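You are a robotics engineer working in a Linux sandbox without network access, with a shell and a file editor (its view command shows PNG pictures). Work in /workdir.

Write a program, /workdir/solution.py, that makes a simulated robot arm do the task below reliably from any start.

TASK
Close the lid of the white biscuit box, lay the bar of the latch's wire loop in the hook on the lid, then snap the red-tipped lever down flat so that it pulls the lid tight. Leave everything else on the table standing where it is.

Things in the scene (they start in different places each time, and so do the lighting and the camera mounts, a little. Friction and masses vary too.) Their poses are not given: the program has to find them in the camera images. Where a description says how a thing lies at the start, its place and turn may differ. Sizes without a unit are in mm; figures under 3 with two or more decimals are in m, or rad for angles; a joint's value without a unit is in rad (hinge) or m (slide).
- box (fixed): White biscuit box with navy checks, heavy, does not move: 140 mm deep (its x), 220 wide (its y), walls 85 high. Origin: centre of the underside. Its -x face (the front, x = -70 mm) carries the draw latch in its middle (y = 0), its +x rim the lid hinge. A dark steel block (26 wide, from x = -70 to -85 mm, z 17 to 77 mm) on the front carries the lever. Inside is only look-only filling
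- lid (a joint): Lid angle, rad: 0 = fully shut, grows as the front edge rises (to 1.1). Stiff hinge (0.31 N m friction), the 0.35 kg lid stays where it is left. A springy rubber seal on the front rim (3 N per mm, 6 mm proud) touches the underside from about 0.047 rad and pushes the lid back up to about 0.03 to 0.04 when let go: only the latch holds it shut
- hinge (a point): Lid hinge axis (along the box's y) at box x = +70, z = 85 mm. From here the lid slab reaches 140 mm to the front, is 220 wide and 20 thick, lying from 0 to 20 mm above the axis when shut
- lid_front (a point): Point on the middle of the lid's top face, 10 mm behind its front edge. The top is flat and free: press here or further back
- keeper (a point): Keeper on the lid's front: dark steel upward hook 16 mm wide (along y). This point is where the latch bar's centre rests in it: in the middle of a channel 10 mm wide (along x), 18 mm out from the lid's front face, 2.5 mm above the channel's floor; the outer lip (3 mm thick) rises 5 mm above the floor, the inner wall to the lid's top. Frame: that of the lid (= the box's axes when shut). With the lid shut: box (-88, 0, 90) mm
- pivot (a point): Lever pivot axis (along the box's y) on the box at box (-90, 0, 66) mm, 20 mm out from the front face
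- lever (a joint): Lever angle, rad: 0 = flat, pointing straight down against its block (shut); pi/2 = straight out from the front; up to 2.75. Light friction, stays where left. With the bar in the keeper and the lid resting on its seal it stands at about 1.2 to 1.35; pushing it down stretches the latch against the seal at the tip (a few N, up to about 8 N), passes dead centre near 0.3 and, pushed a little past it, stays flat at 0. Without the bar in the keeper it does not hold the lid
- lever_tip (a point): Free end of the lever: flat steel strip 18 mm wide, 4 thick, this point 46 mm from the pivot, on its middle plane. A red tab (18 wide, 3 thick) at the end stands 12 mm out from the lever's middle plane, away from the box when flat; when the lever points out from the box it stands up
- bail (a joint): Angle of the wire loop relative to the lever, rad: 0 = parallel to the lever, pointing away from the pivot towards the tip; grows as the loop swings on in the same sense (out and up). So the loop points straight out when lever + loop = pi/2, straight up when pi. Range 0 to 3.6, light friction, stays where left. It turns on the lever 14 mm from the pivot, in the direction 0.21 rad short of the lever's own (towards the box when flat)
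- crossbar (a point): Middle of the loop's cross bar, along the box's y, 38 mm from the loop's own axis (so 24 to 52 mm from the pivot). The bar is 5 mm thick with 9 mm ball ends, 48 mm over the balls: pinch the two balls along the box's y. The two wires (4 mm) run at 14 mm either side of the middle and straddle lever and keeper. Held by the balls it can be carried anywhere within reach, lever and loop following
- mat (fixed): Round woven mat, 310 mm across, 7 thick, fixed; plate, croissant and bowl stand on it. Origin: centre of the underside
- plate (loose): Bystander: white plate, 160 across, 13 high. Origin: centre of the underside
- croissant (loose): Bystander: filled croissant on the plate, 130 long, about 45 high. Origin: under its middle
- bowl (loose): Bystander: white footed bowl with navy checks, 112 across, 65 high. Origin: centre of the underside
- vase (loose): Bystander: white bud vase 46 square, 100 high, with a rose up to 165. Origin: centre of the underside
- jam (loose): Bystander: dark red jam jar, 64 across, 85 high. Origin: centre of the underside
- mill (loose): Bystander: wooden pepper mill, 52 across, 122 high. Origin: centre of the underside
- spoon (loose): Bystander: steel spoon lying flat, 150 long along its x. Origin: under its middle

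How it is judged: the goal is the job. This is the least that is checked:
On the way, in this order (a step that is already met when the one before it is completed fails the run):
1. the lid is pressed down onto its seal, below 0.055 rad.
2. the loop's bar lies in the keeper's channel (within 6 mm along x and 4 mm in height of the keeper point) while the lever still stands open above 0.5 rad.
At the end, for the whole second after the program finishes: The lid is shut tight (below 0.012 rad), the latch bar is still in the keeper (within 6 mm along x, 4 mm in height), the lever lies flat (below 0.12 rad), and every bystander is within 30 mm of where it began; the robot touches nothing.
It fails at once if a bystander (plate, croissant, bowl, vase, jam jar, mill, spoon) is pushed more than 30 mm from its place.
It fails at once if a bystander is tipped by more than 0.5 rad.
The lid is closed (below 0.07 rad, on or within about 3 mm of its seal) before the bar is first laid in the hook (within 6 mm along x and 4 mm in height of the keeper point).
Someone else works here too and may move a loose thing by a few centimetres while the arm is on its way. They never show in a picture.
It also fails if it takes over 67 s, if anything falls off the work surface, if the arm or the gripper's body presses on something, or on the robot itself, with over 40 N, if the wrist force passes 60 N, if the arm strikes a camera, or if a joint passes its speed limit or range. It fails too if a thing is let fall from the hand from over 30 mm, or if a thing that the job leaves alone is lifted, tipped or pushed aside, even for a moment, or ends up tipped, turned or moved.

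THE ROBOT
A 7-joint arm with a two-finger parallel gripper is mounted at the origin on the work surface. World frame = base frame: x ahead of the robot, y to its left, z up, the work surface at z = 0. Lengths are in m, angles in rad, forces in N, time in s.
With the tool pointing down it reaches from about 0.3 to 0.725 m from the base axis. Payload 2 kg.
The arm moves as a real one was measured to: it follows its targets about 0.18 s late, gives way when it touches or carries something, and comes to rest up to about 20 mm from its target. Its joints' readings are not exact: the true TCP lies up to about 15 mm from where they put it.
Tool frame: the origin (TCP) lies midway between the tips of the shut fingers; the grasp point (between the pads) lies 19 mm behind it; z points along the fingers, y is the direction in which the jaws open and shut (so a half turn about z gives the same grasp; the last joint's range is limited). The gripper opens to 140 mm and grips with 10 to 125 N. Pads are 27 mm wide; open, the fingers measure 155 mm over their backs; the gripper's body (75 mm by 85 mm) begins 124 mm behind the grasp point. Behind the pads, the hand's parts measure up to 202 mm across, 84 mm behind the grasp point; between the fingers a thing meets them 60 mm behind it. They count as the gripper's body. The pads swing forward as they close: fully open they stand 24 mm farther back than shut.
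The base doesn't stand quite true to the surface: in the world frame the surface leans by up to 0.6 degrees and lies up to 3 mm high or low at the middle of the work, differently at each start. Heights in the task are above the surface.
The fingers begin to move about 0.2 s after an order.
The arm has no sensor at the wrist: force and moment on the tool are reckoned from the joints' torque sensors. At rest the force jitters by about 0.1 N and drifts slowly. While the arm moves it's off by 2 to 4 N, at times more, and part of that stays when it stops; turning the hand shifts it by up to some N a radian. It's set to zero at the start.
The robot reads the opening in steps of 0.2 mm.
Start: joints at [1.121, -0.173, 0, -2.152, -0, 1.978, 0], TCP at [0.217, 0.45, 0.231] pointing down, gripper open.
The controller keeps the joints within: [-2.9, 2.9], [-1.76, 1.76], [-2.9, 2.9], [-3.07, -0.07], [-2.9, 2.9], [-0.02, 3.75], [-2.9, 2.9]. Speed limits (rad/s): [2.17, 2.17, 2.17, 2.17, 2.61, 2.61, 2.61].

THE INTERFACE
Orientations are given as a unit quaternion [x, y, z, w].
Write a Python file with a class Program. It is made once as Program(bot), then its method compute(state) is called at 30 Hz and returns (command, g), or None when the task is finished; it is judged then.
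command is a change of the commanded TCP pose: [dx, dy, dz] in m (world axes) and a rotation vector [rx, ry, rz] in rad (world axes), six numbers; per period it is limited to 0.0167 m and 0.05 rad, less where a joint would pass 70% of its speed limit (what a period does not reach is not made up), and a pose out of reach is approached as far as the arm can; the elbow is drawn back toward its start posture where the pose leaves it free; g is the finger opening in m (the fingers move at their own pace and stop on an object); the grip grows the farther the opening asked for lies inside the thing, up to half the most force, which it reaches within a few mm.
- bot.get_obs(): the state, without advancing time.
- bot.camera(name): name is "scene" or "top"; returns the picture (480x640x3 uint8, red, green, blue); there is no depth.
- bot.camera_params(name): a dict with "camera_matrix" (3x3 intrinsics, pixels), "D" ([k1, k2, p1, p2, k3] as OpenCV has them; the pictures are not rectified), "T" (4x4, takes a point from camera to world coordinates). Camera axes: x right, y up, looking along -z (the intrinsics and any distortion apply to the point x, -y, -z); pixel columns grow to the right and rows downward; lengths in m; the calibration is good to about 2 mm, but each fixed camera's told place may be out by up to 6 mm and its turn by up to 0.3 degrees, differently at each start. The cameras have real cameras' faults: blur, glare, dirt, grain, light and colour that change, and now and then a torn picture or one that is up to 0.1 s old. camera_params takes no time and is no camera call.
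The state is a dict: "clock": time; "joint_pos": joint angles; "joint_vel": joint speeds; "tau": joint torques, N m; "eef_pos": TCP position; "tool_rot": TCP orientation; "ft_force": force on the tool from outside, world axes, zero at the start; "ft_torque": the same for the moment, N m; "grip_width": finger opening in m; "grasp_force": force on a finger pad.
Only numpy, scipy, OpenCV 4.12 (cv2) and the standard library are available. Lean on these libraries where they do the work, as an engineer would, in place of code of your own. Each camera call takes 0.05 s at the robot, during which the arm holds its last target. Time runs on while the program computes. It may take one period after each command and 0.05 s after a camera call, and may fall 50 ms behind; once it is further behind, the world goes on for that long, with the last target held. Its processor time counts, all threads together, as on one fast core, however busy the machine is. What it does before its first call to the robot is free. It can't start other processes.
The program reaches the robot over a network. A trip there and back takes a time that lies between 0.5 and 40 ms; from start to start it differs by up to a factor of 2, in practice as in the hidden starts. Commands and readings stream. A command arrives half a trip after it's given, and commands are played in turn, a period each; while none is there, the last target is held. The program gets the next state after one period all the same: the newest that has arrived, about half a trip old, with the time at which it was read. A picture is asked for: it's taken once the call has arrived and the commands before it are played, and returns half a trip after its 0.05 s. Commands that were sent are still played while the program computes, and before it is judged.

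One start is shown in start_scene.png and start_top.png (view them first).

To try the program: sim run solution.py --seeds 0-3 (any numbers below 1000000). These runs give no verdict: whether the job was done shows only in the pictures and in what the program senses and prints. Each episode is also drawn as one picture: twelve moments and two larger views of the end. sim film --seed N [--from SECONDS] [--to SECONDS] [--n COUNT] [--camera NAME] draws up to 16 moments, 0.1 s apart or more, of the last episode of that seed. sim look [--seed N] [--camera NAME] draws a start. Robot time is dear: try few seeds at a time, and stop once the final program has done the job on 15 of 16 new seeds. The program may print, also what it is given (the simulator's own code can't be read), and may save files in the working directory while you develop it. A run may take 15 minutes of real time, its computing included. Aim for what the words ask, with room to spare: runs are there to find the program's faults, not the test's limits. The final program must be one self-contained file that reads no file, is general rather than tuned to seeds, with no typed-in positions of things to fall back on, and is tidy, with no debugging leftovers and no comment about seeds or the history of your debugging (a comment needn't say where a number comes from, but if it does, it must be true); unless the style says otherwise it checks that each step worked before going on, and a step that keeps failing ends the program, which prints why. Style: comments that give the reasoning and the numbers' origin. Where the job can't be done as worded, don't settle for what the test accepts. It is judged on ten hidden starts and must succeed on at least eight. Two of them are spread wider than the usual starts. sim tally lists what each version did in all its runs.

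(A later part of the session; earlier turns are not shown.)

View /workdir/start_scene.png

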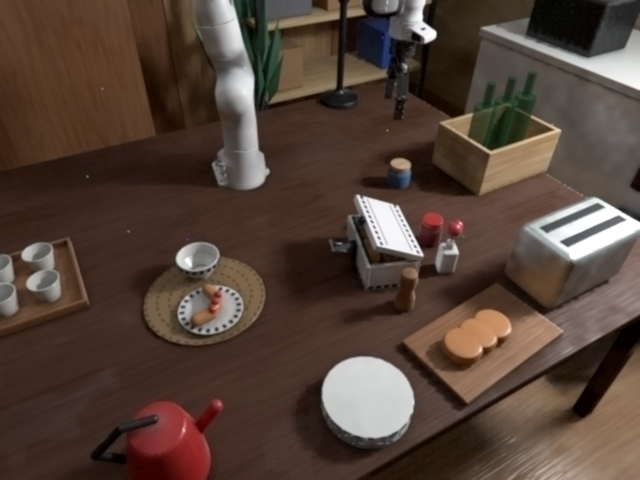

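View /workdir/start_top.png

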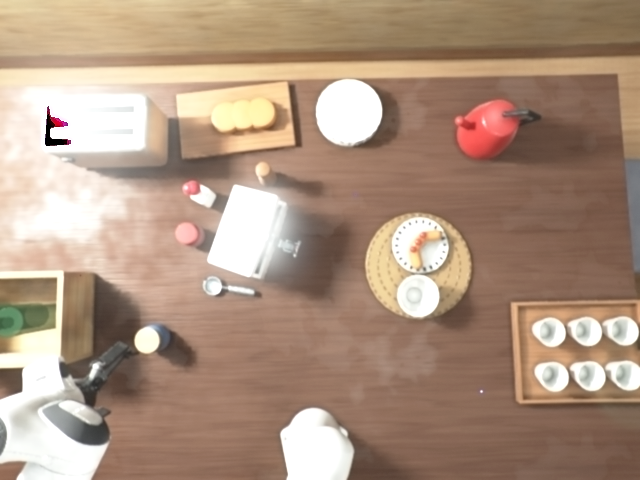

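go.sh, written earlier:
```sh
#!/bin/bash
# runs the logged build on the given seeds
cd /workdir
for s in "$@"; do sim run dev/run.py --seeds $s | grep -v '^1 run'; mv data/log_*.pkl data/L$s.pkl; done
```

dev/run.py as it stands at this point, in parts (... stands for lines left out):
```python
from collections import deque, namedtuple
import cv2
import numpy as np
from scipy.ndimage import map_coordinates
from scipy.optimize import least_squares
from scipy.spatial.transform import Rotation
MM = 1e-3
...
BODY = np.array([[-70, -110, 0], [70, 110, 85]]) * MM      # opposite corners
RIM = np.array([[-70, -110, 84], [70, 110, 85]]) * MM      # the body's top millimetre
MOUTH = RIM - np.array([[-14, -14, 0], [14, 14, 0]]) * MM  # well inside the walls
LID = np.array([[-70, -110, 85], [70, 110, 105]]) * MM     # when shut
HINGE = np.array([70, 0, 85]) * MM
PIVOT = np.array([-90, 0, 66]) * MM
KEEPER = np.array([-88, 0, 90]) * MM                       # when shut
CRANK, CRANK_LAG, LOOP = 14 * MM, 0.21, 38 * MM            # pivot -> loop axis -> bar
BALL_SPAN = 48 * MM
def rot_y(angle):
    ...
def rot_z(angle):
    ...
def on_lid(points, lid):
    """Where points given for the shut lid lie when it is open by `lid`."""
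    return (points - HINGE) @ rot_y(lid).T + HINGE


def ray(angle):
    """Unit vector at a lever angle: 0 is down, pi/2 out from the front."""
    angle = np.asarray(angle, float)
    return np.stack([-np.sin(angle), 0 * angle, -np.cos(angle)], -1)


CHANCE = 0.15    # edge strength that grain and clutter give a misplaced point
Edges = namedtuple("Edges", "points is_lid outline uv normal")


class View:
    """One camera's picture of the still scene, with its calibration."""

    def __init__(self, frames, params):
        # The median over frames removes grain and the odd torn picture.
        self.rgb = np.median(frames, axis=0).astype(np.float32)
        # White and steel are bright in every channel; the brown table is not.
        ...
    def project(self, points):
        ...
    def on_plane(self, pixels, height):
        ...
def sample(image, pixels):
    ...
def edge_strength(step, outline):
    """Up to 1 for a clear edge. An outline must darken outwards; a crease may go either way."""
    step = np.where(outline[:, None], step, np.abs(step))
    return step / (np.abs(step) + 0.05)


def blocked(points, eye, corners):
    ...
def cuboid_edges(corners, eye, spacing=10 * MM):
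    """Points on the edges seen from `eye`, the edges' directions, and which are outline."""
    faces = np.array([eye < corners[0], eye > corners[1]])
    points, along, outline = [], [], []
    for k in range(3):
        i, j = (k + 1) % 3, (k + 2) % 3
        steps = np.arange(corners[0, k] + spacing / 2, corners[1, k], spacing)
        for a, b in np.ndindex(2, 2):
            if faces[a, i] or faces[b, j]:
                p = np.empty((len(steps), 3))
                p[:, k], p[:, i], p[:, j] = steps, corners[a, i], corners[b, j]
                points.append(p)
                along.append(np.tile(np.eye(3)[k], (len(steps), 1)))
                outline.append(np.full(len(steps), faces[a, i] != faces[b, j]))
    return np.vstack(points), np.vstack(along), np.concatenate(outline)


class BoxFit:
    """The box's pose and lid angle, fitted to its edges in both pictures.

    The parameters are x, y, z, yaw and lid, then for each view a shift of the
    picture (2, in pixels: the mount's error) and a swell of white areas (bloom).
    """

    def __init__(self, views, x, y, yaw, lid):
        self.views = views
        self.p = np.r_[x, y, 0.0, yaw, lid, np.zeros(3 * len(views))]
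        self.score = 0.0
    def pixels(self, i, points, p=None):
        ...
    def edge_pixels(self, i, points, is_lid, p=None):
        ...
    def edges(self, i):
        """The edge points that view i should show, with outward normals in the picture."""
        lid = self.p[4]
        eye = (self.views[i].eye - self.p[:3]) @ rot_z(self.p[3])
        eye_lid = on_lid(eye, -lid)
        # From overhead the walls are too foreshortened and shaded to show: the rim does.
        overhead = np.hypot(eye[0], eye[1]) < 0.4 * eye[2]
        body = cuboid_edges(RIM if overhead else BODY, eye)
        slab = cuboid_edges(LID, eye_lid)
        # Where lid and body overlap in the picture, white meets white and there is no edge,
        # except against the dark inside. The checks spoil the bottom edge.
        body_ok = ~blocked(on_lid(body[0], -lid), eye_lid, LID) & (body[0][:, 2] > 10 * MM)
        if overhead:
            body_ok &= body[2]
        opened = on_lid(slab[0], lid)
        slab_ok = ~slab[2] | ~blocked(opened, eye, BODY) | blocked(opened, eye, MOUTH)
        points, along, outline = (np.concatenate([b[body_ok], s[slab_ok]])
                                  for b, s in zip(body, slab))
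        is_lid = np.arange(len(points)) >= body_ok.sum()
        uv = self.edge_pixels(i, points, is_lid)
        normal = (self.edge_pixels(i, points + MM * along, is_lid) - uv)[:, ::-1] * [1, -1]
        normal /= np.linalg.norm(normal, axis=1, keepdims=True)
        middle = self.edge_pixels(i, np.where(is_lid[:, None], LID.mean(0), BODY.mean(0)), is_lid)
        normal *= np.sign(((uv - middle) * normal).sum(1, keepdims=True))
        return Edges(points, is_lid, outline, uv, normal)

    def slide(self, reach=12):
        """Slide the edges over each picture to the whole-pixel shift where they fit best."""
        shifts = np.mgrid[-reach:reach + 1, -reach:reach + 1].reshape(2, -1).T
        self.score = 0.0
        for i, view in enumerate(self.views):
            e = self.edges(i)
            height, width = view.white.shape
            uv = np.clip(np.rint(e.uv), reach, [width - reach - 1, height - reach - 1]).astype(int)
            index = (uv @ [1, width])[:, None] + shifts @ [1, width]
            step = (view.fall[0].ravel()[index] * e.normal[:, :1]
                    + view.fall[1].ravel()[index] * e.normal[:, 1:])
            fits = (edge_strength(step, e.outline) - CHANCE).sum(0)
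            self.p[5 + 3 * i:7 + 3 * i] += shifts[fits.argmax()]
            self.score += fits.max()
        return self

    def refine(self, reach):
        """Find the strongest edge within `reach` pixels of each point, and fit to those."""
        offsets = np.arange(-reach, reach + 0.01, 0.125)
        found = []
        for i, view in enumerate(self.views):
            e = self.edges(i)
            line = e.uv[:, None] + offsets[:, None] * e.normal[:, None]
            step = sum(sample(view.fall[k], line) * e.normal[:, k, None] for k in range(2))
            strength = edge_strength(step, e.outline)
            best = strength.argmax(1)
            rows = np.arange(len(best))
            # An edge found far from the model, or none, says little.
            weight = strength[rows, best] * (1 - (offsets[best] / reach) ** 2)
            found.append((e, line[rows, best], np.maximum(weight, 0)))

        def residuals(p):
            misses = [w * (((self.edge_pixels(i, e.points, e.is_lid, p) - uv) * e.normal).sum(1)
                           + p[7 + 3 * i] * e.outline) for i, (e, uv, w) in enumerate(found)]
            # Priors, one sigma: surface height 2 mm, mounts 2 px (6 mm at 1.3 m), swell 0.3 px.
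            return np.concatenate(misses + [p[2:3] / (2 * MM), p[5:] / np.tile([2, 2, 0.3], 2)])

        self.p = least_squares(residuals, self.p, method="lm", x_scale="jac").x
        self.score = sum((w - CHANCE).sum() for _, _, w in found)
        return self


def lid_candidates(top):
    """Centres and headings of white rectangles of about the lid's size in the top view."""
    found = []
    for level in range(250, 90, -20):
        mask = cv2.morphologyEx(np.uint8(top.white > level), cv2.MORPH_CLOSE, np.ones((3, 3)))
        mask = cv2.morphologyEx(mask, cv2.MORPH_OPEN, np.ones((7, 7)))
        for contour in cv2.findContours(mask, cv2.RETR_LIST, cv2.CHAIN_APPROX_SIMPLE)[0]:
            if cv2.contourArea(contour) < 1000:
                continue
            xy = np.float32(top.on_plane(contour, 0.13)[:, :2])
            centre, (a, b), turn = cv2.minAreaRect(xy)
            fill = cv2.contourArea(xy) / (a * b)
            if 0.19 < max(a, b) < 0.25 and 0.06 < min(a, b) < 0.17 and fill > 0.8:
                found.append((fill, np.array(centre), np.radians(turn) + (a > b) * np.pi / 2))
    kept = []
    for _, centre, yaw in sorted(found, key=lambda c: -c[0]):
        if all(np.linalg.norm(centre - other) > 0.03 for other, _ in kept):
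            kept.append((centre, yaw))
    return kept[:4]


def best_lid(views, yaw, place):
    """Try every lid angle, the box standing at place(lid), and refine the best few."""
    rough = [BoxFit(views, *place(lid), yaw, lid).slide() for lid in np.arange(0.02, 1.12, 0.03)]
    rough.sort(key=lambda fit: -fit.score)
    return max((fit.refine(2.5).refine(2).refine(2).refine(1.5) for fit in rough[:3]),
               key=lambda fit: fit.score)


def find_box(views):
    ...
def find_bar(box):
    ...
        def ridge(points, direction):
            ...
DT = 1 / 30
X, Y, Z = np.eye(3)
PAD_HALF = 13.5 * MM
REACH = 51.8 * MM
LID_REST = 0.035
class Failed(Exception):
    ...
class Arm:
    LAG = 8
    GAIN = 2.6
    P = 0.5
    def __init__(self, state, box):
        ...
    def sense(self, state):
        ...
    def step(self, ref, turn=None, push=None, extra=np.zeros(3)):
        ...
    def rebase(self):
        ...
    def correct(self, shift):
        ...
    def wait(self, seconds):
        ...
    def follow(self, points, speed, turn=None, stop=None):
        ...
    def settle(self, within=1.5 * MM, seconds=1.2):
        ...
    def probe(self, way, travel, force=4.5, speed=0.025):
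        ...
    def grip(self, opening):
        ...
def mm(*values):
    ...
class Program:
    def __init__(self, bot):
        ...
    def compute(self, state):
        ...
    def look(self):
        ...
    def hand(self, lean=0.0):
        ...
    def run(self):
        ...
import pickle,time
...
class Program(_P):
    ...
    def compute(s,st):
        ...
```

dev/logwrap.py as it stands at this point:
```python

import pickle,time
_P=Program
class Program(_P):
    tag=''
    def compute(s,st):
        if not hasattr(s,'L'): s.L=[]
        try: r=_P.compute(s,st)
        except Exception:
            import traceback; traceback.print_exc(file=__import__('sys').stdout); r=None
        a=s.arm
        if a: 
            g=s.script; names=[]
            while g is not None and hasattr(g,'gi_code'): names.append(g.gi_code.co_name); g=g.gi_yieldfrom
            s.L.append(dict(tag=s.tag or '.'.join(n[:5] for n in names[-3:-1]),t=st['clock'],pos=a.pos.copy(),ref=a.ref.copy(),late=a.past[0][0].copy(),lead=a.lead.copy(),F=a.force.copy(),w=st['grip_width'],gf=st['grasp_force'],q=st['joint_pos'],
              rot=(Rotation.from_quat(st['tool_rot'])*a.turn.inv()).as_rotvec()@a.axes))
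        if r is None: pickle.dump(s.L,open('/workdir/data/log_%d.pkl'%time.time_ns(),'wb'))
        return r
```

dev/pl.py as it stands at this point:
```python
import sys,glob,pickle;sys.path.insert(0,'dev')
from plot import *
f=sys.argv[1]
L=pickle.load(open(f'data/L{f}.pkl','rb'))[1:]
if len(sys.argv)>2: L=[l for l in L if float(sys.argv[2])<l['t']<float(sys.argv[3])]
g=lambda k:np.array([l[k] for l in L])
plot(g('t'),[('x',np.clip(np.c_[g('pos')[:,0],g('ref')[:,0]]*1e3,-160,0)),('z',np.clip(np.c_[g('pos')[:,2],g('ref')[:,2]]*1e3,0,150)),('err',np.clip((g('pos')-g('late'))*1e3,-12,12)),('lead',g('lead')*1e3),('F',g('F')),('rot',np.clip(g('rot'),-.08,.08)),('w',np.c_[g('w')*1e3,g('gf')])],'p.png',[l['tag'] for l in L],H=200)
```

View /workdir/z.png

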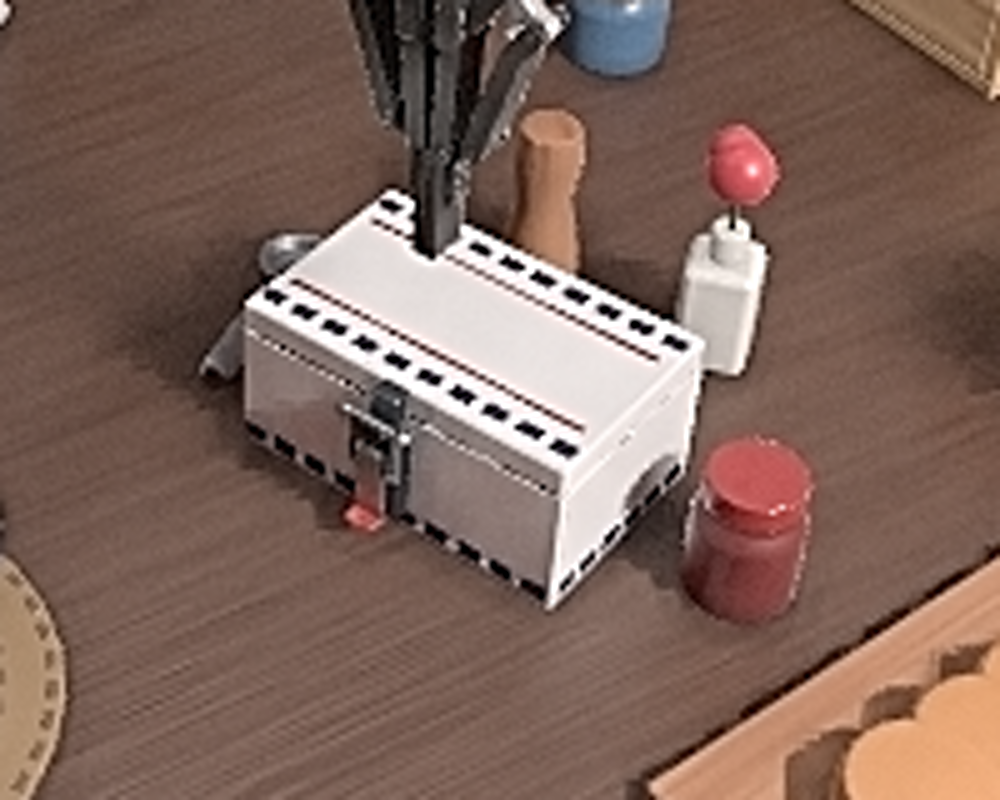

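```bash
cd /workdir; cat > solution.py <<'E'
"""Shut the biscuit box's lid, hook the latch's loop over the keeper, snap the lever down.

Cameras and joint readings together can be 20 mm out, and the keeper's channel is 10 mm
wide. So the cameras only give the box's rough place, and the loop's place on the box.
The box is fixed, and three touches then tie the arm's readings to it: pressing the lid
(z), feeling the lid's front (x) and pinching the loop (y).

Positions are in the box's frame unless said otherwise: x to the back, z up, in metres.
Sizes are the task sheet's. Anything that moves the arm is a generator which yields one
command per control period.
"""
from collections import deque, namedtuple

import cv2
import numpy as np
from scipy.ndimage import map_coordinates
from scipy.optimize import least_squares
from scipy.spatial.transform import Rotation

MM = 1e-3
DT = 1 / 30
X, Y, Z = np.eye(3)


def mm(*values):
    return np.array(values, float) * MM


# ---------------------------------------------------------------- geometry

BODY = mm([-70, -110, 0], [70, 110, 85])       # cuboids, by opposite corners
RIM = mm([-70, -110, 84], [70, 110, 85])       # the body's top millimetre
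MOUTH = mm([-56, -96, 84], [56, 96, 85])       # the opening, well inside the walls
LID = mm([-70, -110, 85], [70, 110, 105])      # when shut
HINGE = mm(70, 0, 85)
PIVOT = mm(-90, 0, 66)
KEEPER = mm(-88, 0, 90)                        # when shut
LID_ON_SEAL = 0.035                            # where the seal leaves the lid, 0.03 to 0.04
CRANK, CRANK_LAG, LOOP = 14 * MM, 0.21, 38 * MM    # pivot to loop axis, and on to the bar
BALL_SPAN = 48 * MM
PAD_HALF = 13.5 * MM                           # half the pads' width


def rot_y(angle):
    return Rotation.from_rotvec(angle * Y).as_matrix()


def rot_z(angle):
    return Rotation.from_rotvec(angle * Z).as_matrix()


def on_lid(points, lid):
    """Where points given for the shut lid lie when it is open by `lid`."""
    return (points - HINGE) @ rot_y(lid).T + HINGE


def ray(angle):
    """Unit vector at a lever angle: 0 is down, pi/2 out from the front."""
    angle = np.asarray(angle, float)
    return np.stack([-np.sin(angle), 0 * angle, -np.cos(angle)], -1)


def tab_end(lever):
    """The end of the red tab: 46 mm along the lever and 12 mm out from it."""
    return PIVOT + 46 * MM * ray(lever) + 12 * MM * ray(lever + np.pi / 2)


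# ---------------------------------------------------------------- vision

CHANCE = 0.15      # edge strength credited to grain and clutter, so weak points count against a fit
Edges = namedtuple("Edges", "points is_lid outline uv normal")


class View:
    """One camera's picture of the still scene, with its calibration."""

    def __init__(self, frames, params):
        # The median over frames removes grain and the odd torn picture. White and steel
        # are bright in every channel and the brown table is not, so keep the darkest one.
        self.white = np.median(frames, axis=0).min(axis=2).astype(np.float32)
        # The logarithm makes an edge in the shade count like one in the light.
        self.log = np.log(self.white + 30)
        self.fall = [cv2.Sobel(self.log, -1, *d, scale=-1 / 8) for d in ((1, 0), (0, 1))]
        self.K, self.D = params["camera_matrix"], params["D"]
        self.axes = params["T"][:3, :3] * [1, -1, -1]      # OpenCV's camera axes
        self.eye = params["T"][:3, 3]

    def project(self, points):
        """World points to pixels (cv2.projectPoints is slow here: it adds a Jacobian)."""
        p = (points - self.eye) @ self.axes
        xy = p[..., :2] / p[..., 2:]
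        r2 = (xy ** 2).sum(-1, keepdims=True)
        k1, k2, p1, p2, k3 = self.D
        xy = xy * (1 + r2 * (k1 + r2 * (k2 + r2 * k3)) + 2 * xy @ [[p2], [p1]]) + r2 * [p2, p1]
        return xy * np.diag(self.K)[:2] + self.K[:2, 2]

    def on_plane(self, pixels, height):
        """The world points at `height` that these pixels see."""
        xy = cv2.undistortPoints(np.float64(pixels).reshape(-1, 1, 2), self.K, self.D)[:, 0]
        rays = np.c_[xy, np.ones(len(xy))] @ self.axes.T
        return self.eye + rays * (height - self.eye[2]) / rays[:, 2:]


def sample(image, pixels):
    return map_coordinates(image, [pixels[..., 1], pixels[..., 0]], order=1, mode="nearest")


def edge_strength(step, outline):
    """Up to 1 for a clear edge. An outline must darken outwards; a crease may go either way."""
    step = np.where(outline[:, None], step, np.abs(step))
    return step / (np.abs(step) + 0.05)        # half strength at 5 % brightness per pixel


def blocked(points, eye, corners):
    """Whether the cuboid lies on each point's line of sight, in front of it or behind."""
    t = (corners[:, None] - eye) / (points - eye)
    return t.min(0).max(1) < t.max(0).min(1)


def cuboid_edges(corners, eye, spacing=10 * MM):
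    """Points on the edges seen from `eye`, the edges' directions, and which are outline."""
    faces = np.array([eye < corners[0], eye > corners[1]])
    points, along, outline = [], [], []
    for k in range(3):
        i, j = (k + 1) % 3, (k + 2) % 3
        steps = np.arange(corners[0, k] + spacing / 2, corners[1, k], spacing)
        for a, b in np.ndindex(2, 2):
            if faces[a, i] or faces[b, j]:
                p = np.empty((len(steps), 3))
                p[:, k], p[:, i], p[:, j] = steps, corners[a, i], corners[b, j]
                points.append(p)
                along.append(np.tile(np.eye(3)[k], (len(steps), 1)))
                outline.append(np.full(len(steps), faces[a, i] != faces[b, j]))
    return np.vstack(points), np.vstack(along), np.concatenate(outline)


class BoxFit:
    """The box's pose and lid angle, fitted to its edges in both pictures.

    The parameters `p` are world x, y, z, yaw and the lid angle, then for each view a shift
    of the picture (two, for the mount's error) and a swell of white areas, in pixels.
    """

    def __init__(self, views, x, y, yaw, lid):
        self.views = views
        self.p = np.r_[x, y, 0.0, yaw, lid, np.zeros(3 * len(views))]
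        self.score = 0.0

    origin = property(lambda self: self.p[:3])
    yaw = property(lambda self: self.p[3])
    lid = property(lambda self: self.p[4])

    def pixels(self, i, points, p=None):
        p = self.p if p is None else p
        return self.views[i].project(points @ rot_z(p[3]).T + p[:3]) + p[5 + 3 * i:7 + 3 * i]

    def edge_pixels(self, i, points, is_lid, p=None):
        lid = self.lid if p is None else p[4]
        return self.pixels(i, np.where(is_lid[:, None], on_lid(points, lid), points), p)

    def edges(self, i):
        """The edge points that view i should show, with outward normals in the picture."""
        eye = (self.views[i].eye - self.origin) @ rot_z(self.yaw)
        eye_lid = on_lid(eye, -self.lid)
        # From overhead the walls are too foreshortened and shaded to show: the rim does.
        overhead = np.hypot(eye[0], eye[1]) < 0.4 * eye[2]
        body = cuboid_edges(RIM if overhead else BODY, eye)
        slab = cuboid_edges(LID, eye_lid)
        # Where lid and body overlap in the picture, white meets white and there is no edge,
        # except against the dark inside. The navy checks spoil the bottom edge.
        body_ok = ~blocked(on_lid(body[0], -self.lid), eye_lid, LID) & (body[0][:, 2] > 10 * MM)
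        if overhead:
            body_ok &= body[2]
        opened = on_lid(slab[0], self.lid)
        slab_ok = ~slab[2] | ~blocked(opened, eye, BODY) | blocked(opened, eye, MOUTH)
        points, along, outline = (np.concatenate([b[body_ok], s[slab_ok]])
                                  for b, s in zip(body, slab))
        is_lid = np.arange(len(points)) >= body_ok.sum()
        uv = self.edge_pixels(i, points, is_lid)
        normal = (self.edge_pixels(i, points + MM * along, is_lid) - uv)[:, ::-1] * [1, -1]
        normal /= np.linalg.norm(normal, axis=1, keepdims=True)
        middle = self.edge_pixels(i, np.where(is_lid[:, None], LID.mean(0), BODY.mean(0)), is_lid)
        normal *= np.sign(((uv - middle) * normal).sum(1, keepdims=True))
        return Edges(points, is_lid, outline, uv, normal)

    def slide(self, reach=12):
        """Slide the edges over each picture to the whole-pixel shift where they fit best.

        A pixel is just under 3 mm at the box, so `reach` covers a guess some 30 mm out.
        """
        shifts = np.mgrid[-reach:reach + 1, -reach:reach + 1].reshape(2, -1).T
        self.score = 0.0
        for i, view in enumerate(self.views):
            e = self.edges(i)
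            height, width = view.white.shape
            uv = np.clip(np.rint(e.uv), reach, [width - reach - 1, height - reach - 1]).astype(int)
            index = (uv @ [1, width])[:, None] + shifts @ [1, width]
            step = sum(view.fall[k].ravel()[index] * e.normal[:, k, None] for k in range(2))
            fits = (edge_strength(step, e.outline) - CHANCE).sum(0)
            self.p[5 + 3 * i:7 + 3 * i] += shifts[fits.argmax()]
            self.score += fits.max()
        return self

    def refine(self, reach):
        """Find the strongest edge within `reach` pixels of each point, and fit to those."""
        offsets = np.arange(-reach, reach + 0.01, 0.125)
        found = []
        for i, view in enumerate(self.views):
            e = self.edges(i)
            line = e.uv[:, None] + offsets[:, None] * e.normal[:, None]
            step = sum(sample(view.fall[k], line) * e.normal[:, k, None] for k in range(2))
            strength = edge_strength(step, e.outline)
            best = strength.argmax(1)
            rows = np.arange(len(best))
            # An edge that is faint, or far from the model, says little.
            weight = strength[rows, best] * (1 - (offsets[best] / reach) ** 2)
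            found.append((e, line[rows, best], np.maximum(weight, 0)))

        def residuals(p):
            misses = [w * (((self.edge_pixels(i, e.points, e.is_lid, p) - uv) * e.normal).sum(1)
                           + p[7 + 3 * i] * e.outline) for i, (e, uv, w) in enumerate(found)]
            # Priors, one sigma: surface height 2 mm, mounts 2 px (6 mm at 1.3 m), swell 0.3 px.
            return np.concatenate(misses + [p[2:3] / (2 * MM), p[5:] / np.tile([2, 2, 0.3], 2)])

        self.p = least_squares(residuals, self.p, method="lm", x_scale="jac").x
        self.score = sum((w - CHANCE).sum() for _, _, w in found)
        return self


def lid_candidates(top):
    """Centres and headings of white rectangles of about the lid's size in the top view."""
    found = []
    for level in range(250, 90, -20):          # the light varies too much for one threshold
        # Closing fills in the checks; opening cuts off the thin rim.
        mask = cv2.morphologyEx(np.uint8(top.white > level), cv2.MORPH_CLOSE, np.ones((3, 3)))
        mask = cv2.morphologyEx(mask, cv2.MORPH_OPEN, np.ones((7, 7)))
        for contour in cv2.findContours(mask, cv2.RETR_LIST, cv2.CHAIN_APPROX_SIMPLE)[0]:
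            if cv2.contourArea(contour) < 1000:
                continue
            # Half open, the lid's middle is 130 mm up. It is 220 wide, and from above
            # between 64 (fully open) and 140 deep.
            xy = np.float32(top.on_plane(contour, 0.13)[:, :2])
            centre, (a, b), turn = cv2.minAreaRect(xy)
            fill = cv2.contourArea(xy) / (a * b)
            if 0.19 < max(a, b) < 0.25 and 0.05 < min(a, b) < 0.17 and fill > 0.8:
                found.append((fill, np.array(centre), np.radians(turn) + (a > b) * np.pi / 2))
    kept = []
    for _, centre, heading in sorted(found, key=lambda c: -c[0]):
        if all(np.linalg.norm(centre - other) > 0.03 for other, _ in kept):
            kept.append((centre, heading))
    return kept[:4]


def best_lid(views, yaw, place):
    """Try every lid angle, the box standing at place(lid), and refine the best few."""
    rough = [BoxFit(views, *place(lid), yaw, lid).slide() for lid in np.arange(0.02, 1.12, 0.03)]
    rough.sort(key=lambda fit: -fit.score)
    return max((fit.refine(2.5).refine(2).refine(2).refine(1.5) for fit in rough[:3]),
               key=lambda fit: fit.score)


def find_box(views):
    """The box that best explains the top and scene views, or None."""
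    fits = []
    for centre, heading in lid_candidates(views[0]):
        for yaw in (heading, heading + np.pi):
            fits.append(best_lid(
                views, yaw, lambda lid: centre - (rot_z(yaw) @ on_lid(LID.mean(0), lid))[:2]))
    if not fits:
        return None
    # The edges alone can fit the box turned half round; the latch tells front from back.
    # The factor brings the bar's score (about 0.6) to the scale of the edges' (about 100).
    first = max(fits, key=lambda fit: fit.score + 150 * find_bar(fit)[1])
    # With place and turn now known, a second search settles the lid angle.
    second = best_lid(views, first.yaw, lambda lid: first.origin[:2])
    return max(first, second, key=lambda fit: fit.score)


def ridge(box, i, points, direction):
    """How much brighter each row of points is in view i than the picture 2 px either side."""
    image, uv = box.views[i].log, box.pixels(i, points)
    along = box.pixels(i, points[:, :1] + MM * direction[..., None, :]) - uv[:, :1]
    side = 2.2 * along[..., ::-1] * [1, -1] / np.linalg.norm(along, axis=-1, keepdims=True)
    flanks = np.array([sample(image, uv + side), sample(image, uv - side)])
    # Leaning on the brighter flank discounts plain edges; the clip discounts single glints.
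    return np.clip(sample(image, uv) - (flanks.max(0) + flanks.mean(0)) / 2, -0.1, 0.3).mean(1)


def find_bar(box):
    """The middle of the loop's bar, and a score for how clearly it shows.

    Every pair of lever and loop angles is tried. Bar and wires are thin and shiny: the
    pair that puts them on bright ridges in both pictures wins.
    """
    lever, bail = np.mgrid[0:2.76:0.07, 0:3.6:0.03].reshape(2, -1)     # 1 mm steps at the bar
    axis = PIVOT + CRANK * ray(lever - CRANK_LAG)
    bar = axis + LOOP * ray(lever + bail)
    free = bar[:, 0] < KEEPER[0] + 3 * MM      # further in are the keeper's wall and the block
    axis, bar = axis[free], bar[free]
    on_bar = bar[:, None] + np.outer(mm(-21, -18, -12, -6, 0, 6, 12, 18, 21), Y)
    on_wire = axis[:, None] + np.linspace(0.2, 0.8, 4)[:, None] * (bar - axis)[:, None]
    score = 0
    for i in range(len(box.views)):
        score += ridge(box, i, on_bar, Y)
        for side in mm(-14, 14):               # the wires count less: the lever lies close by
            score += 0.25 * ridge(box, i, on_wire + side * Y, (bar - axis) / LOOP)
    return bar[score.argmax()], score.max()


# ---------------------------------------------------------------- arm

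class Failed(Exception):
    """A step did not work; the message says how."""


class Arm:
    """Position loop and touch probing around the soft arm, in the box's frame.

    Measured on this arm: it gives about 0.65 N per mm, and friction holds it 5 to 8 mm short
    of its target. A PI loop on the reported position takes that out, comparing it with the
    reference of LAG periods ago so that the arm's plain delay is not taken for error.
    """

    STIFFNESS = 650        # N/m
    STICTION = 6 * MM
    LAG = 8                # periods: the arm's 0.18 s, the network and the command queue
    KI, KP = 2.6, 0.5      # 1/s and 1: KI times the lag is 0.7, which keeps overshoot small
    MAX_FORCE = 30         # N: above any force the job needs, well below the 60 allowed

    def __init__(self, state, box):
        self.axes, self.origin = rot_z(box.yaw), box.origin.copy()
        self.forces = deque(maxlen=3)
        self.track = deque(maxlen=7)
        self.bias = np.zeros(3)
        self.sense(state)
        self.ref, self.turn = self.pos, Rotation.from_quat(state["tool_rot"])
        self.past = deque([(self.ref, self.turn)] * self.LAG, maxlen=self.LAG)
        self.error = np.zeros(3)
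        self.servoed = np.ones(3)              # 0 on an axis along which the arm is to give way
        self.guarded = True
        self.opening = 0.0
        # The jaws open along the box's y. Of the two ways round, take the nearer.
        self.facing = 1 if self.turn.apply(X) @ self.axes[:, 0] > 0 else -1

    def sense(self, state):
        self.state = state
        self.pos = (state["eef_pos"] - self.origin) @ self.axes
        self.track.append(state["eef_pos"] @ self.axes)
        self.forces.append(state["ft_force"] @ self.axes)
        self.force = np.mean(self.forces, axis=0) - self.bias

    def tare(self):
        """Zero the force while touching nothing: it is some N off after a long move."""
        self.bias = np.mean(self.forces, axis=0)
        self.force = np.zeros(3)

    def pointing_down(self, lean=0.0):
        """The hand's orientation with the fingers down, the wrist leaning away from the box."""
        return Rotation.from_matrix(
            self.axes @ rot_y(-lean) @ np.diag([self.facing, -self.facing, -1]))

    def step(self, ref, turn=None, push=np.zeros(3), nudge=0.0):
        """One period towards `ref`, uncorrected along `push`; `nudge` shifts only the target."""
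        turn = self.turn if turn is None else turn
        late_ref, late_turn = self.past[0]
        error = (late_ref - self.pos) * self.servoed
        error -= push * (error @ push)
        move = ref - self.ref + nudge + self.KI * DT * error + self.KP * (error - self.error)
        # Chasing a tilt under 0.02 rad through the wrist's friction would only shake the tip.
        tilt = (late_turn * Rotation.from_quat(self.state["tool_rot"]).inv()).as_rotvec()
        tilt -= np.clip(tilt, -0.02, 0.02)
        swing = (turn * self.turn.inv()).as_rotvec() + 1.5 * DT * tilt
        self.ref, self.turn, self.error = ref, turn, error
        self.past.append((ref, turn))
        yield np.r_[self.axes @ move, swing], self.opening
        if self.guarded and np.linalg.norm(self.force) > self.MAX_FORCE:
            raise Failed("the hand ran into something")

    def stay(self, unload=np.zeros(3)):
        """Take the present position as the reference, and draw the target back by `unload`."""
        self.ref, self.error = self.pos, np.zeros(3)
        self.past.extend([(self.ref, self.turn)] * self.LAG)
        for _ in range(4):                     # in parts, as a period takes only 16.7 mm
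            yield from self.step(self.ref, nudge=unload / 4)

    def correct(self, shift):
        """Learn that the hand is really `shift` away from where it was thought to be."""
        self.origin -= self.axes @ shift
        self.pos, self.ref = self.pos + shift, self.ref + shift
        self.past.extend([(ref + shift, turn) for ref, turn in self.past])

    def wait(self, seconds):
        for _ in range(round(seconds / DT)):
            yield from self.step(self.ref)

    def follow(self, points, speed, turn=None):
        """Move through `points` at a mean `speed`, easing in and out, turning on the way."""
        points = np.vstack([self.ref, points])
        length = np.r_[0, np.linalg.norm(np.diff(points, axis=0), axis=1).cumsum()]
        start = self.turn
        swing = np.zeros(3) if turn is None else (turn * start.inv()).as_rotvec()
        seconds = max(length[-1] / speed, np.linalg.norm(swing) / 0.5, 0.3)
        for u in np.linspace(0, 1, round(seconds / DT) + 1)[1:]:
            u = u * u * (3 - 2 * u)
            ref = np.array([np.interp(u * length[-1], length, axis) for axis in points.T])
            yield from self.step(ref, Rotation.from_rotvec(u * swing) * start)

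    def settle(self, within=1.5 * MM):
        """Let the arm catch up with the reference, for a little over a second at most."""
        yield from self.wait(self.LAG * DT)
        for _ in range(30):
            if np.abs((self.ref - self.pos) * self.servoed).max() < within:
                break
            yield from self.step(self.ref)

    def probe(self, way, travel, force=4.5, speed=0.025):
        """Creep along `way` until stopped; the position there, or None if nothing is met.

        The force reading is 2 to 4 N off while the arm moves, so a touch needs both: `force`
        on top of any resistance at the outset, and a hand that has all but stalled.
        """
        start = self.pos
        force += np.clip(-self.force @ way, 0, 3)
        wind_up = force / self.STIFFNESS + self.STICTION
        for _ in range(round((travel + 2 * wind_up + 20 * MM) / speed / DT)):
            yield from self.step(self.ref + way * speed * DT, push=way)
            pace = (self.track[-1] - self.track[0]) @ way / ((len(self.track) - 1) * DT)
            if -self.force @ way > force and pace < 0.4 * speed:
                touch = self.pos
                yield from self.stay(-way * wind_up)
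                return touch
            if (self.pos - start) @ way > travel:
                break
        yield from self.stay()
        return None


# ---------------------------------------------------------------- the job

TIME_LIMIT = 65            # s: 67 are allowed, and sent commands still have to be played
TRIES = 3
# Lowest believable scores: in test pictures the box scored over 70 and the bar over 0.3.
MIN_BOX_SCORE, MIN_BAR_SCORE = 50, 0.15

TRAVEL_Z = 270 * MM        # over the fully open lid's keeper (235) and the rose (165)
CLEAR_Z = 132 * MM         # over the closed lid (110) and the loop at its highest (123)
PRESS_SPOT = mm(-40, 0, 105)       # far forward for leverage, yet on the lid if 20 mm out
# From bar to TCP while pinching: the balls 12 mm up the pads (which stand 2 mm back at this
# opening), and 4 mm towards the box, so that the pads clear the lid with the bar in the keeper.
PINCH_OFFSET = mm(-4, 0, -14)
# Measured: 2 mm inside the balls grips with 10 N. The balls must turn in the pads as the loop
# swings; under a full grip they lock, and the lever is wrenched up instead.
PINCH_OPENING = BALL_SPAN - 2 * MM
SEAT = on_lid(KEEPER, LID_ON_SEAL)             # the bar's place in the keeper before latching


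class Program:
    def __init__(self, bot):
        self.bot = bot
        self.arm = None
        self.script = self.run()

    def compute(self, state):
        if state["clock"] > TIME_LIMIT:
            print("Stopped: out of time.")
            return None
        if self.arm:
            self.arm.sense(state)
        return next(self.script, None)

    def run(self):
        box, bar = self.survey()
        if box is None:
            print("Stopped: the cameras show no box with a latch.")
            return
        arm = self.arm = Arm(self.bot.get_obs(), box)
        lookout = np.r_[arm.pos[:2], TRAVEL_Z]     # from here the arm hides nothing
        lid_closed = False
        for attempt in range(1, TRIES + 1):
            try:
                if attempt > 1:
                    yield from arm.follow([np.r_[arm.ref[:2], TRAVEL_Z], lookout], 0.25)
                    yield from arm.wait(0.3)
                    box, bar = self.survey(box if lid_closed else None)
                    if box is None:
                        print("Stopped: the cameras no longer show the latch.")
                        return
                if not lid_closed:
                    yield from self.close_lid(box.lid)
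                    yield from self.feel_front()
                    lid_closed = True
                else:
                    over_bar = np.r_[bar[:2], TRAVEL_Z]
                    yield from arm.follow([over_bar, np.r_[bar[:2], CLEAR_Z + 20 * MM]], 0.25)
                offset = yield from self.pinch_bar(bar)
                yield from self.hook_bar(bar, offset)
                yield from self.snap_lever()
                yield from self.check_tight()
                print("Done: the lid is latched tight.")
                return
            except Failed as why:
                print(f"Try {attempt} failed: {why}.")
                yield from self.back_off()
        print("Stopped: the last try failed too.")

    def survey(self, known_box=None):
        """Find the bar, and the box unless it is known; (None, None) if they do not show."""
        for _ in range(TRIES):
            views = [View([self.bot.camera(name) for _ in range(5)], self.bot.camera_params(name))
                     for name in ("top", "scene")]
            box = known_box or find_box(views)
            if box and box.score > MIN_BOX_SCORE:
                box.views = views
                bar, score = find_bar(box)
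                if score > MIN_BAR_SCORE:
                    return box, bar
        return None, None

    def close_lid(self, lid):
        """Sweep the lid shut with closed fingers and press it into its seal; this fixes z."""
        arm = self.arm
        arm.opening = 0.0
        # Start 0.3 rad (33 mm) behind the lid, more than the position can be out, and end
        # the arc 0.22 rad (24 mm) short for the same reason.
        arc = [on_lid(PRESS_SPOT, a) for a in np.linspace(lid + 0.3, 0.22, 12)]
        over = [np.r_[p[:2], TRAVEL_Z] for p in (arm.ref, arc[0])]
        yield from arm.follow(over + arc[:1], 0.22, arm.pointing_down())
        yield from arm.wait(0.2)
        arm.tare()
        yield from arm.follow(arc, 0.06)
        yield from arm.wait(0.2)
        # Pressed with 16 to 18 N, 123 mm from the hinge, the seal gives 5 of its 6 mm,
        # which leaves the lid at about 0.01 rad.
        touch = yield from arm.probe(-Z, 50 * MM, force=16)
        pressed = on_lid(PRESS_SPOT, 0.01)[2]
        if touch is None or abs(touch[2] - pressed) > 25 * MM:
            raise Failed("the lid did not come down onto its seal")
        arm.correct(Z * (pressed - touch[2]))

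    def feel_front(self):
        """Touch the lid's front with the fingers' side, clear of the latch; this fixes x."""
        arm = self.arm
        face = LID[0, 0] - PAD_HALF            # the TCP's x when touching
        start = np.array([face - 28 * MM, 62 * MM, 92 * MM])
        yield from arm.follow([np.r_[arm.ref[:2], CLEAR_Z], np.r_[start[:2], CLEAR_Z], start], 0.09)
        yield from arm.settle(3 * MM)
        touch = yield from arm.probe(X, 56 * MM)
        if touch is None:
            raise Failed("the lid's front is not where the cameras put it")
        arm.correct(X * (face - touch[0]))
        away = arm.ref - 12 * MM * X
        yield from arm.follow([away, np.r_[away[:2], CLEAR_Z]], 0.09)

    def pinch_bar(self, bar):
        """Pinch the bar's balls lightly; this fixes y. Returns the offset from bar to TCP."""
        arm = self.arm
        wide = BALL_SPAN + 2 * 25 * MM         # y may still be some 20 mm out
        arm.opening = wide
        grasp = bar + PINCH_OFFSET
        yield from arm.follow([np.r_[grasp[:2], CLEAR_Z]], 0.09)
        yield from arm.follow([grasp], 0.07)
        yield from arm.settle()
        arm.tare()
        offset = (arm.pos - bar) * (X + Z)
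        # The loop cannot move sideways, so the closing jaws pull the soft arm into line
        # with it. Close slowly, and let the target come along.
        arm.servoed = X + Z
        for arm.opening in np.linspace(wide, PINCH_OPENING, 30):
            yield from arm.step(arm.ref)
        for _ in range(2):
            yield from arm.wait(0.3)
            yield from arm.step(arm.ref + Y * (arm.pos[1] - arm.ref[1]))
        self.check_pinch()
        arm.correct(-Y * arm.pos[1])
        return offset

    def check_pinch(self):
        if self.arm.state["grasp_force"] < 2:      # N; empty pads read 0
            raise Failed("the bar is not between the pads")

    def hook_bar(self, bar, offset):
        """Carry the bar over the keeper's lip, seat it by feel, and let go."""
        arm = self.arm
        # The bar has to pass 5 mm above its seat to clear the lip, and under 15 to meet the
        # wall. It crosses a little above the middle of that, just outside the lip at first.
        outside = SEAT + mm(-16, 0, 11.5)
        # Swing round the pivot at that point's radius, 43 mm. Near the full 52 the linkage
        # is almost straight, and jams when pushed back.
        x, _, z = bar - PIVOT
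        angles = np.linspace(min(np.arctan2(-x, -z), 2.4), 2.6, 6)[1:]
        swing = PIVOT + np.linalg.norm(outside - PIVOT) * ray(angles)
        yield from arm.follow(swing + offset, 0.035)
        for _ in range(TRIES):
            yield from arm.follow([np.r_[arm.ref[:2], outside[2] + offset[2]], outside + offset], 0.025)
            yield from arm.settle(2 * MM)
            self.check_pinch()
            lift = yield from self.seat_bar(offset)
            if lift == 0:
                break
            offset = offset + lift * Z
        else:
            raise Failed("the bar would not go into the keeper")
        self.check_pinch()
        yield from self.let_go()

    def seat_bar(self, offset):
        """Feel for the channel's wall, floor and lip. 0 if seated, else how much higher to try."""
        arm = self.arm
        wall = yield from arm.probe(X, 30 * MM)
        if wall is None:
            return -5 * MM
        # The wall stops the bar 2.5 mm past its seat; the lip's outside, 10.5 mm short of it.
        if (wall - offset)[0] < SEAT[0] - 5 * MM:
            yield from arm.follow([arm.ref - 5 * MM * X], 0.025)
            return 5 * MM
        yield from arm.follow([arm.ref - 1.5 * MM * X], 0.025)
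        floor = yield from arm.probe(-Z, 22 * MM)
        # Only the lip can stop the bar from being drawn out again: the play is 5 mm.
        lip = yield from arm.probe(-X, 11 * MM)
        return -5 * MM if floor is None or lip is None else 0

    def let_go(self):
        arm = self.arm
        yield from arm.wait(0.2)
        arm.opening = BALL_SPAN + 30 * MM
        yield from arm.wait(0.4)               # the fingers start 0.2 s late
        arm.servoed = np.ones(3)
        yield from arm.stay()

    def snap_lever(self):
        """Push the red tab round its arc with closed fingers, then home against the block."""
        arm = self.arm
        # With the bar hooked the lever stands at up to 1.35 rad. Leaning 0.3 rad keeps the
        # fingers' sides 20 mm off the keeper at the end of the stroke.
        lean = 0.3
        above = tab_end(1.35) + 22 * MM * Z
        high = np.r_[above[:2], 120 * MM]
        yield from arm.follow([arm.ref + mm(-5, 0, 25), high], 0.06, arm.pointing_down(lean))
        arm.opening = 0.0
        yield from arm.wait(0.3)
        yield from arm.follow([above], 0.05)
        yield from arm.settle(2 * MM)
        arm.tare()
        # The arc ends just past dead centre (0.3 rad); from there the tab moves almost level.
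        yield from arm.follow([tab_end(a) for a in np.linspace(1.35, 0.25, 12)], 0.028)
        yield from arm.wait(0.2)
        touch = yield from arm.probe(X, 25 * MM, force=6)
        # Flat, the lever's face is 2 mm out from the pivot, and the pads' corner rests on it.
        flat = PIVOT[0] - 2 * MM - PAD_HALF * np.cos(lean)
        if touch is None or touch[0] < flat - 8 * MM:
            raise Failed("the lever did not go flat")
        out = arm.ref + mm(-18, 0, 10)
        yield from arm.follow([out, np.r_[out[:2], 60 * MM]], 0.08)

    def check_tight(self):
        """Touch the lid lightly. Latched, it is as low as when pressed; if not, 4 mm higher."""
        arm = self.arm
        yield from arm.follow([np.r_[arm.ref[:2], CLEAR_Z], np.r_[PRESS_SPOT[:2], CLEAR_Z]],
                              0.1, arm.pointing_down())
        yield from arm.follow([PRESS_SPOT + 12 * MM * Z], 0.05)
        yield from arm.settle(3 * MM)
        arm.tare()
        touch = yield from arm.probe(-Z, 25 * MM)
        if touch is None or touch[2] > on_lid(PRESS_SPOT, 0.02)[2]:
            raise Failed("the latch does not hold the lid down")
        yield from arm.follow([PRESS_SPOT + 60 * MM * Z], 0.1)

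    def back_off(self):
        """After a failure: take the load off, free the latch and rise clear of the box."""
        arm = self.arm
        arm.guarded = False
        yield from arm.stay(arm.force / arm.STIFFNESS)
        if arm.opening > 0:
            yield from self.let_go()
        up = np.r_[arm.ref[0] - 10 * MM, arm.ref[1], max(arm.ref[2], CLEAR_Z) + 20 * MM]
        yield from arm.follow([up], 0.1, arm.pointing_down())
        arm.guarded = True
E
cat > dev/logwrap.py <<'E'

import pickle,time,sys
_P=Program
def _wrap(cls,name):
    f=getattr(cls,name)
    def g(s,*a,**k):
        r=yield from f(s,*a,**k)
        o=np.round(r*1e3,1) if r is not None else None
        if name=='probe': OUT.append(f"{'xyz'[np.abs(a[0]).argmax()]}{o}")
        else: OUT.append(f"off{o} cal{((s.arm.origin-s.o0)@s.arm.axes*1e3).round(1)} gf{s.arm.state['grasp_force']:.1f}")
        return r
    g.__name__=name
    setattr(cls,name,g)
OUT=[]
_wrap(Arm,'probe'); _wrap(_P,'pinch_bar')
class Program(_P):
    def survey(s,k=None):
        b,bar=_P.survey(s,k)
        if b is not None:
            print('box',b.p[:5].round(3),round(b.score),'bar',(bar*1e3).round(1),round(find_bar(b)[1],2))
            if not hasattr(s,'o0'): s.o0=b.origin.copy()
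        return b,bar
    def compute(s,st):
        if not hasattr(s,'L'): s.L=[]
        try: r=_P.compute(s,st)
        except Exception:
            import traceback; traceback.print_exc(file=sys.stdout); r=None
        a=s.arm
        if a: 
            g=s.script; names=[]
            while g is not None and hasattr(g,'gi_code'): names.append(g.gi_code.co_name); g=g.gi_yieldfrom
            names=[n for n in names if n!='g']
            s.L.append(dict(tag=names[1][:5]+('P' if 'probe' in names else '') if len(names)>1 else '',t=st['clock'],pos=a.pos.copy(),ref=a.ref.copy(),late=a.past[0][0].copy(),F=a.force.copy(),w=st['grip_width'],gf=st['grasp_force'],q=st['joint_pos'],
              rot=(Rotation.from_quat(st['tool_rot'])*a.turn.inv()).as_rotvec()@a.axes))
        if r is None:
            print(' '.join(OUT)); pickle.dump(s.L,open('/workdir/data/log_%d.pkl'%time.time_ns(),'wb'))
        return r
E
sed -i "s/('lead',g('lead')\*1e3),//" dev/pl.py
cat solution.py dev/logwrap.py > dev/run.py; dev/go.sh 0 6 8; python3 dev/pl.py 8
```

View /workdir/p.png

```text
seed 0: ran (35.14 s, 0.88 s of it while the program computed)
  peaks (forces smoothed over 0.04 s; joint_speed as a share of its limit): {'wrist_N': 19.58, 'joint_speed': 0.27}
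  printed:
    box [0.489 0.043 0.002 1.204 0.699] 106 bar [-134.9    0.    82.8] 0.68
    Done: the lid is latched tight.
    z[-34.8   1.3 114. ] x[-84.3  61.7  92. ] off[ -4.9   0.  -12.9] cal[-0.8 -9.6  7.9] gf10.2 x[-88.4   0.4  97.7] z[-89.1   0.   85. ] x[-94.4  -0.3  84.8] x[-105.2    1.7   23.1] z[-39.2  -2.2 105. ]
seed 0 drawn, picture: /workdir/pics/film_22_0.png
seed 6: ran (35.32 s, 1.0 s of it while the program computed)
  peaks (forces smoothed over 0.04 s; joint_speed as a share of its limit): {'wrist_N': 17.49, 'joint_speed': 0.33}
  printed:
    box [5.24e-01 1.55e-01 1.00e-03 1.48e+00 7.95e-01] 101 bar [-136.     0.    79.7] 0.73
    Done: the lid is latched tight.
    z[-34.8   0.6 115.6] x[-82.1  61.6  92. ] off[ -4.4   0.  -13.2] cal[ 1.4 -9.6  9.5] gf9.9 x[-87.5  -0.2  97. ] z[-88.3  -0.4  88.3] x[-93.8  -0.8  88.4] x[-106.1    2.2   23.2] z[-39.6  -1.8 104.9]
seed 6 drawn, picture: /workdir/pics/film_23_6.png
seed 8: ran (40.42 s, 0.64 s of it while the program computed)
  peaks (forces smoothed over 0.04 s; joint_speed as a share of its limit): {'wrist_N': 18.47, 'joint_speed': 0.4}
  printed:
    box [0.557 0.118 0.    1.793 0.709] 108 bar [-139.5    0.    55.1] 0.61
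    Done: the lid is latched tight.
    z[-34.1  -0.6 112.7] x[-91.2  60.3  92. ] off[ -4.   -0.  -12.6] cal[-7.7 -9.8  6.6] gf11.4 x[-87.8   0.1  92.7] z[-88.1   0.   91.5] xNone x[-89.   -0.   87.4] z[-89.9  -0.1  74.3] x[-95.3   0.1  74.6] x[-1.059e+02 -1.000e-01  2.270e+01] z[-40.4  -0.6 105.5]
seed 8 drawn, picture: /workdir/pics/film_24_8.png
```

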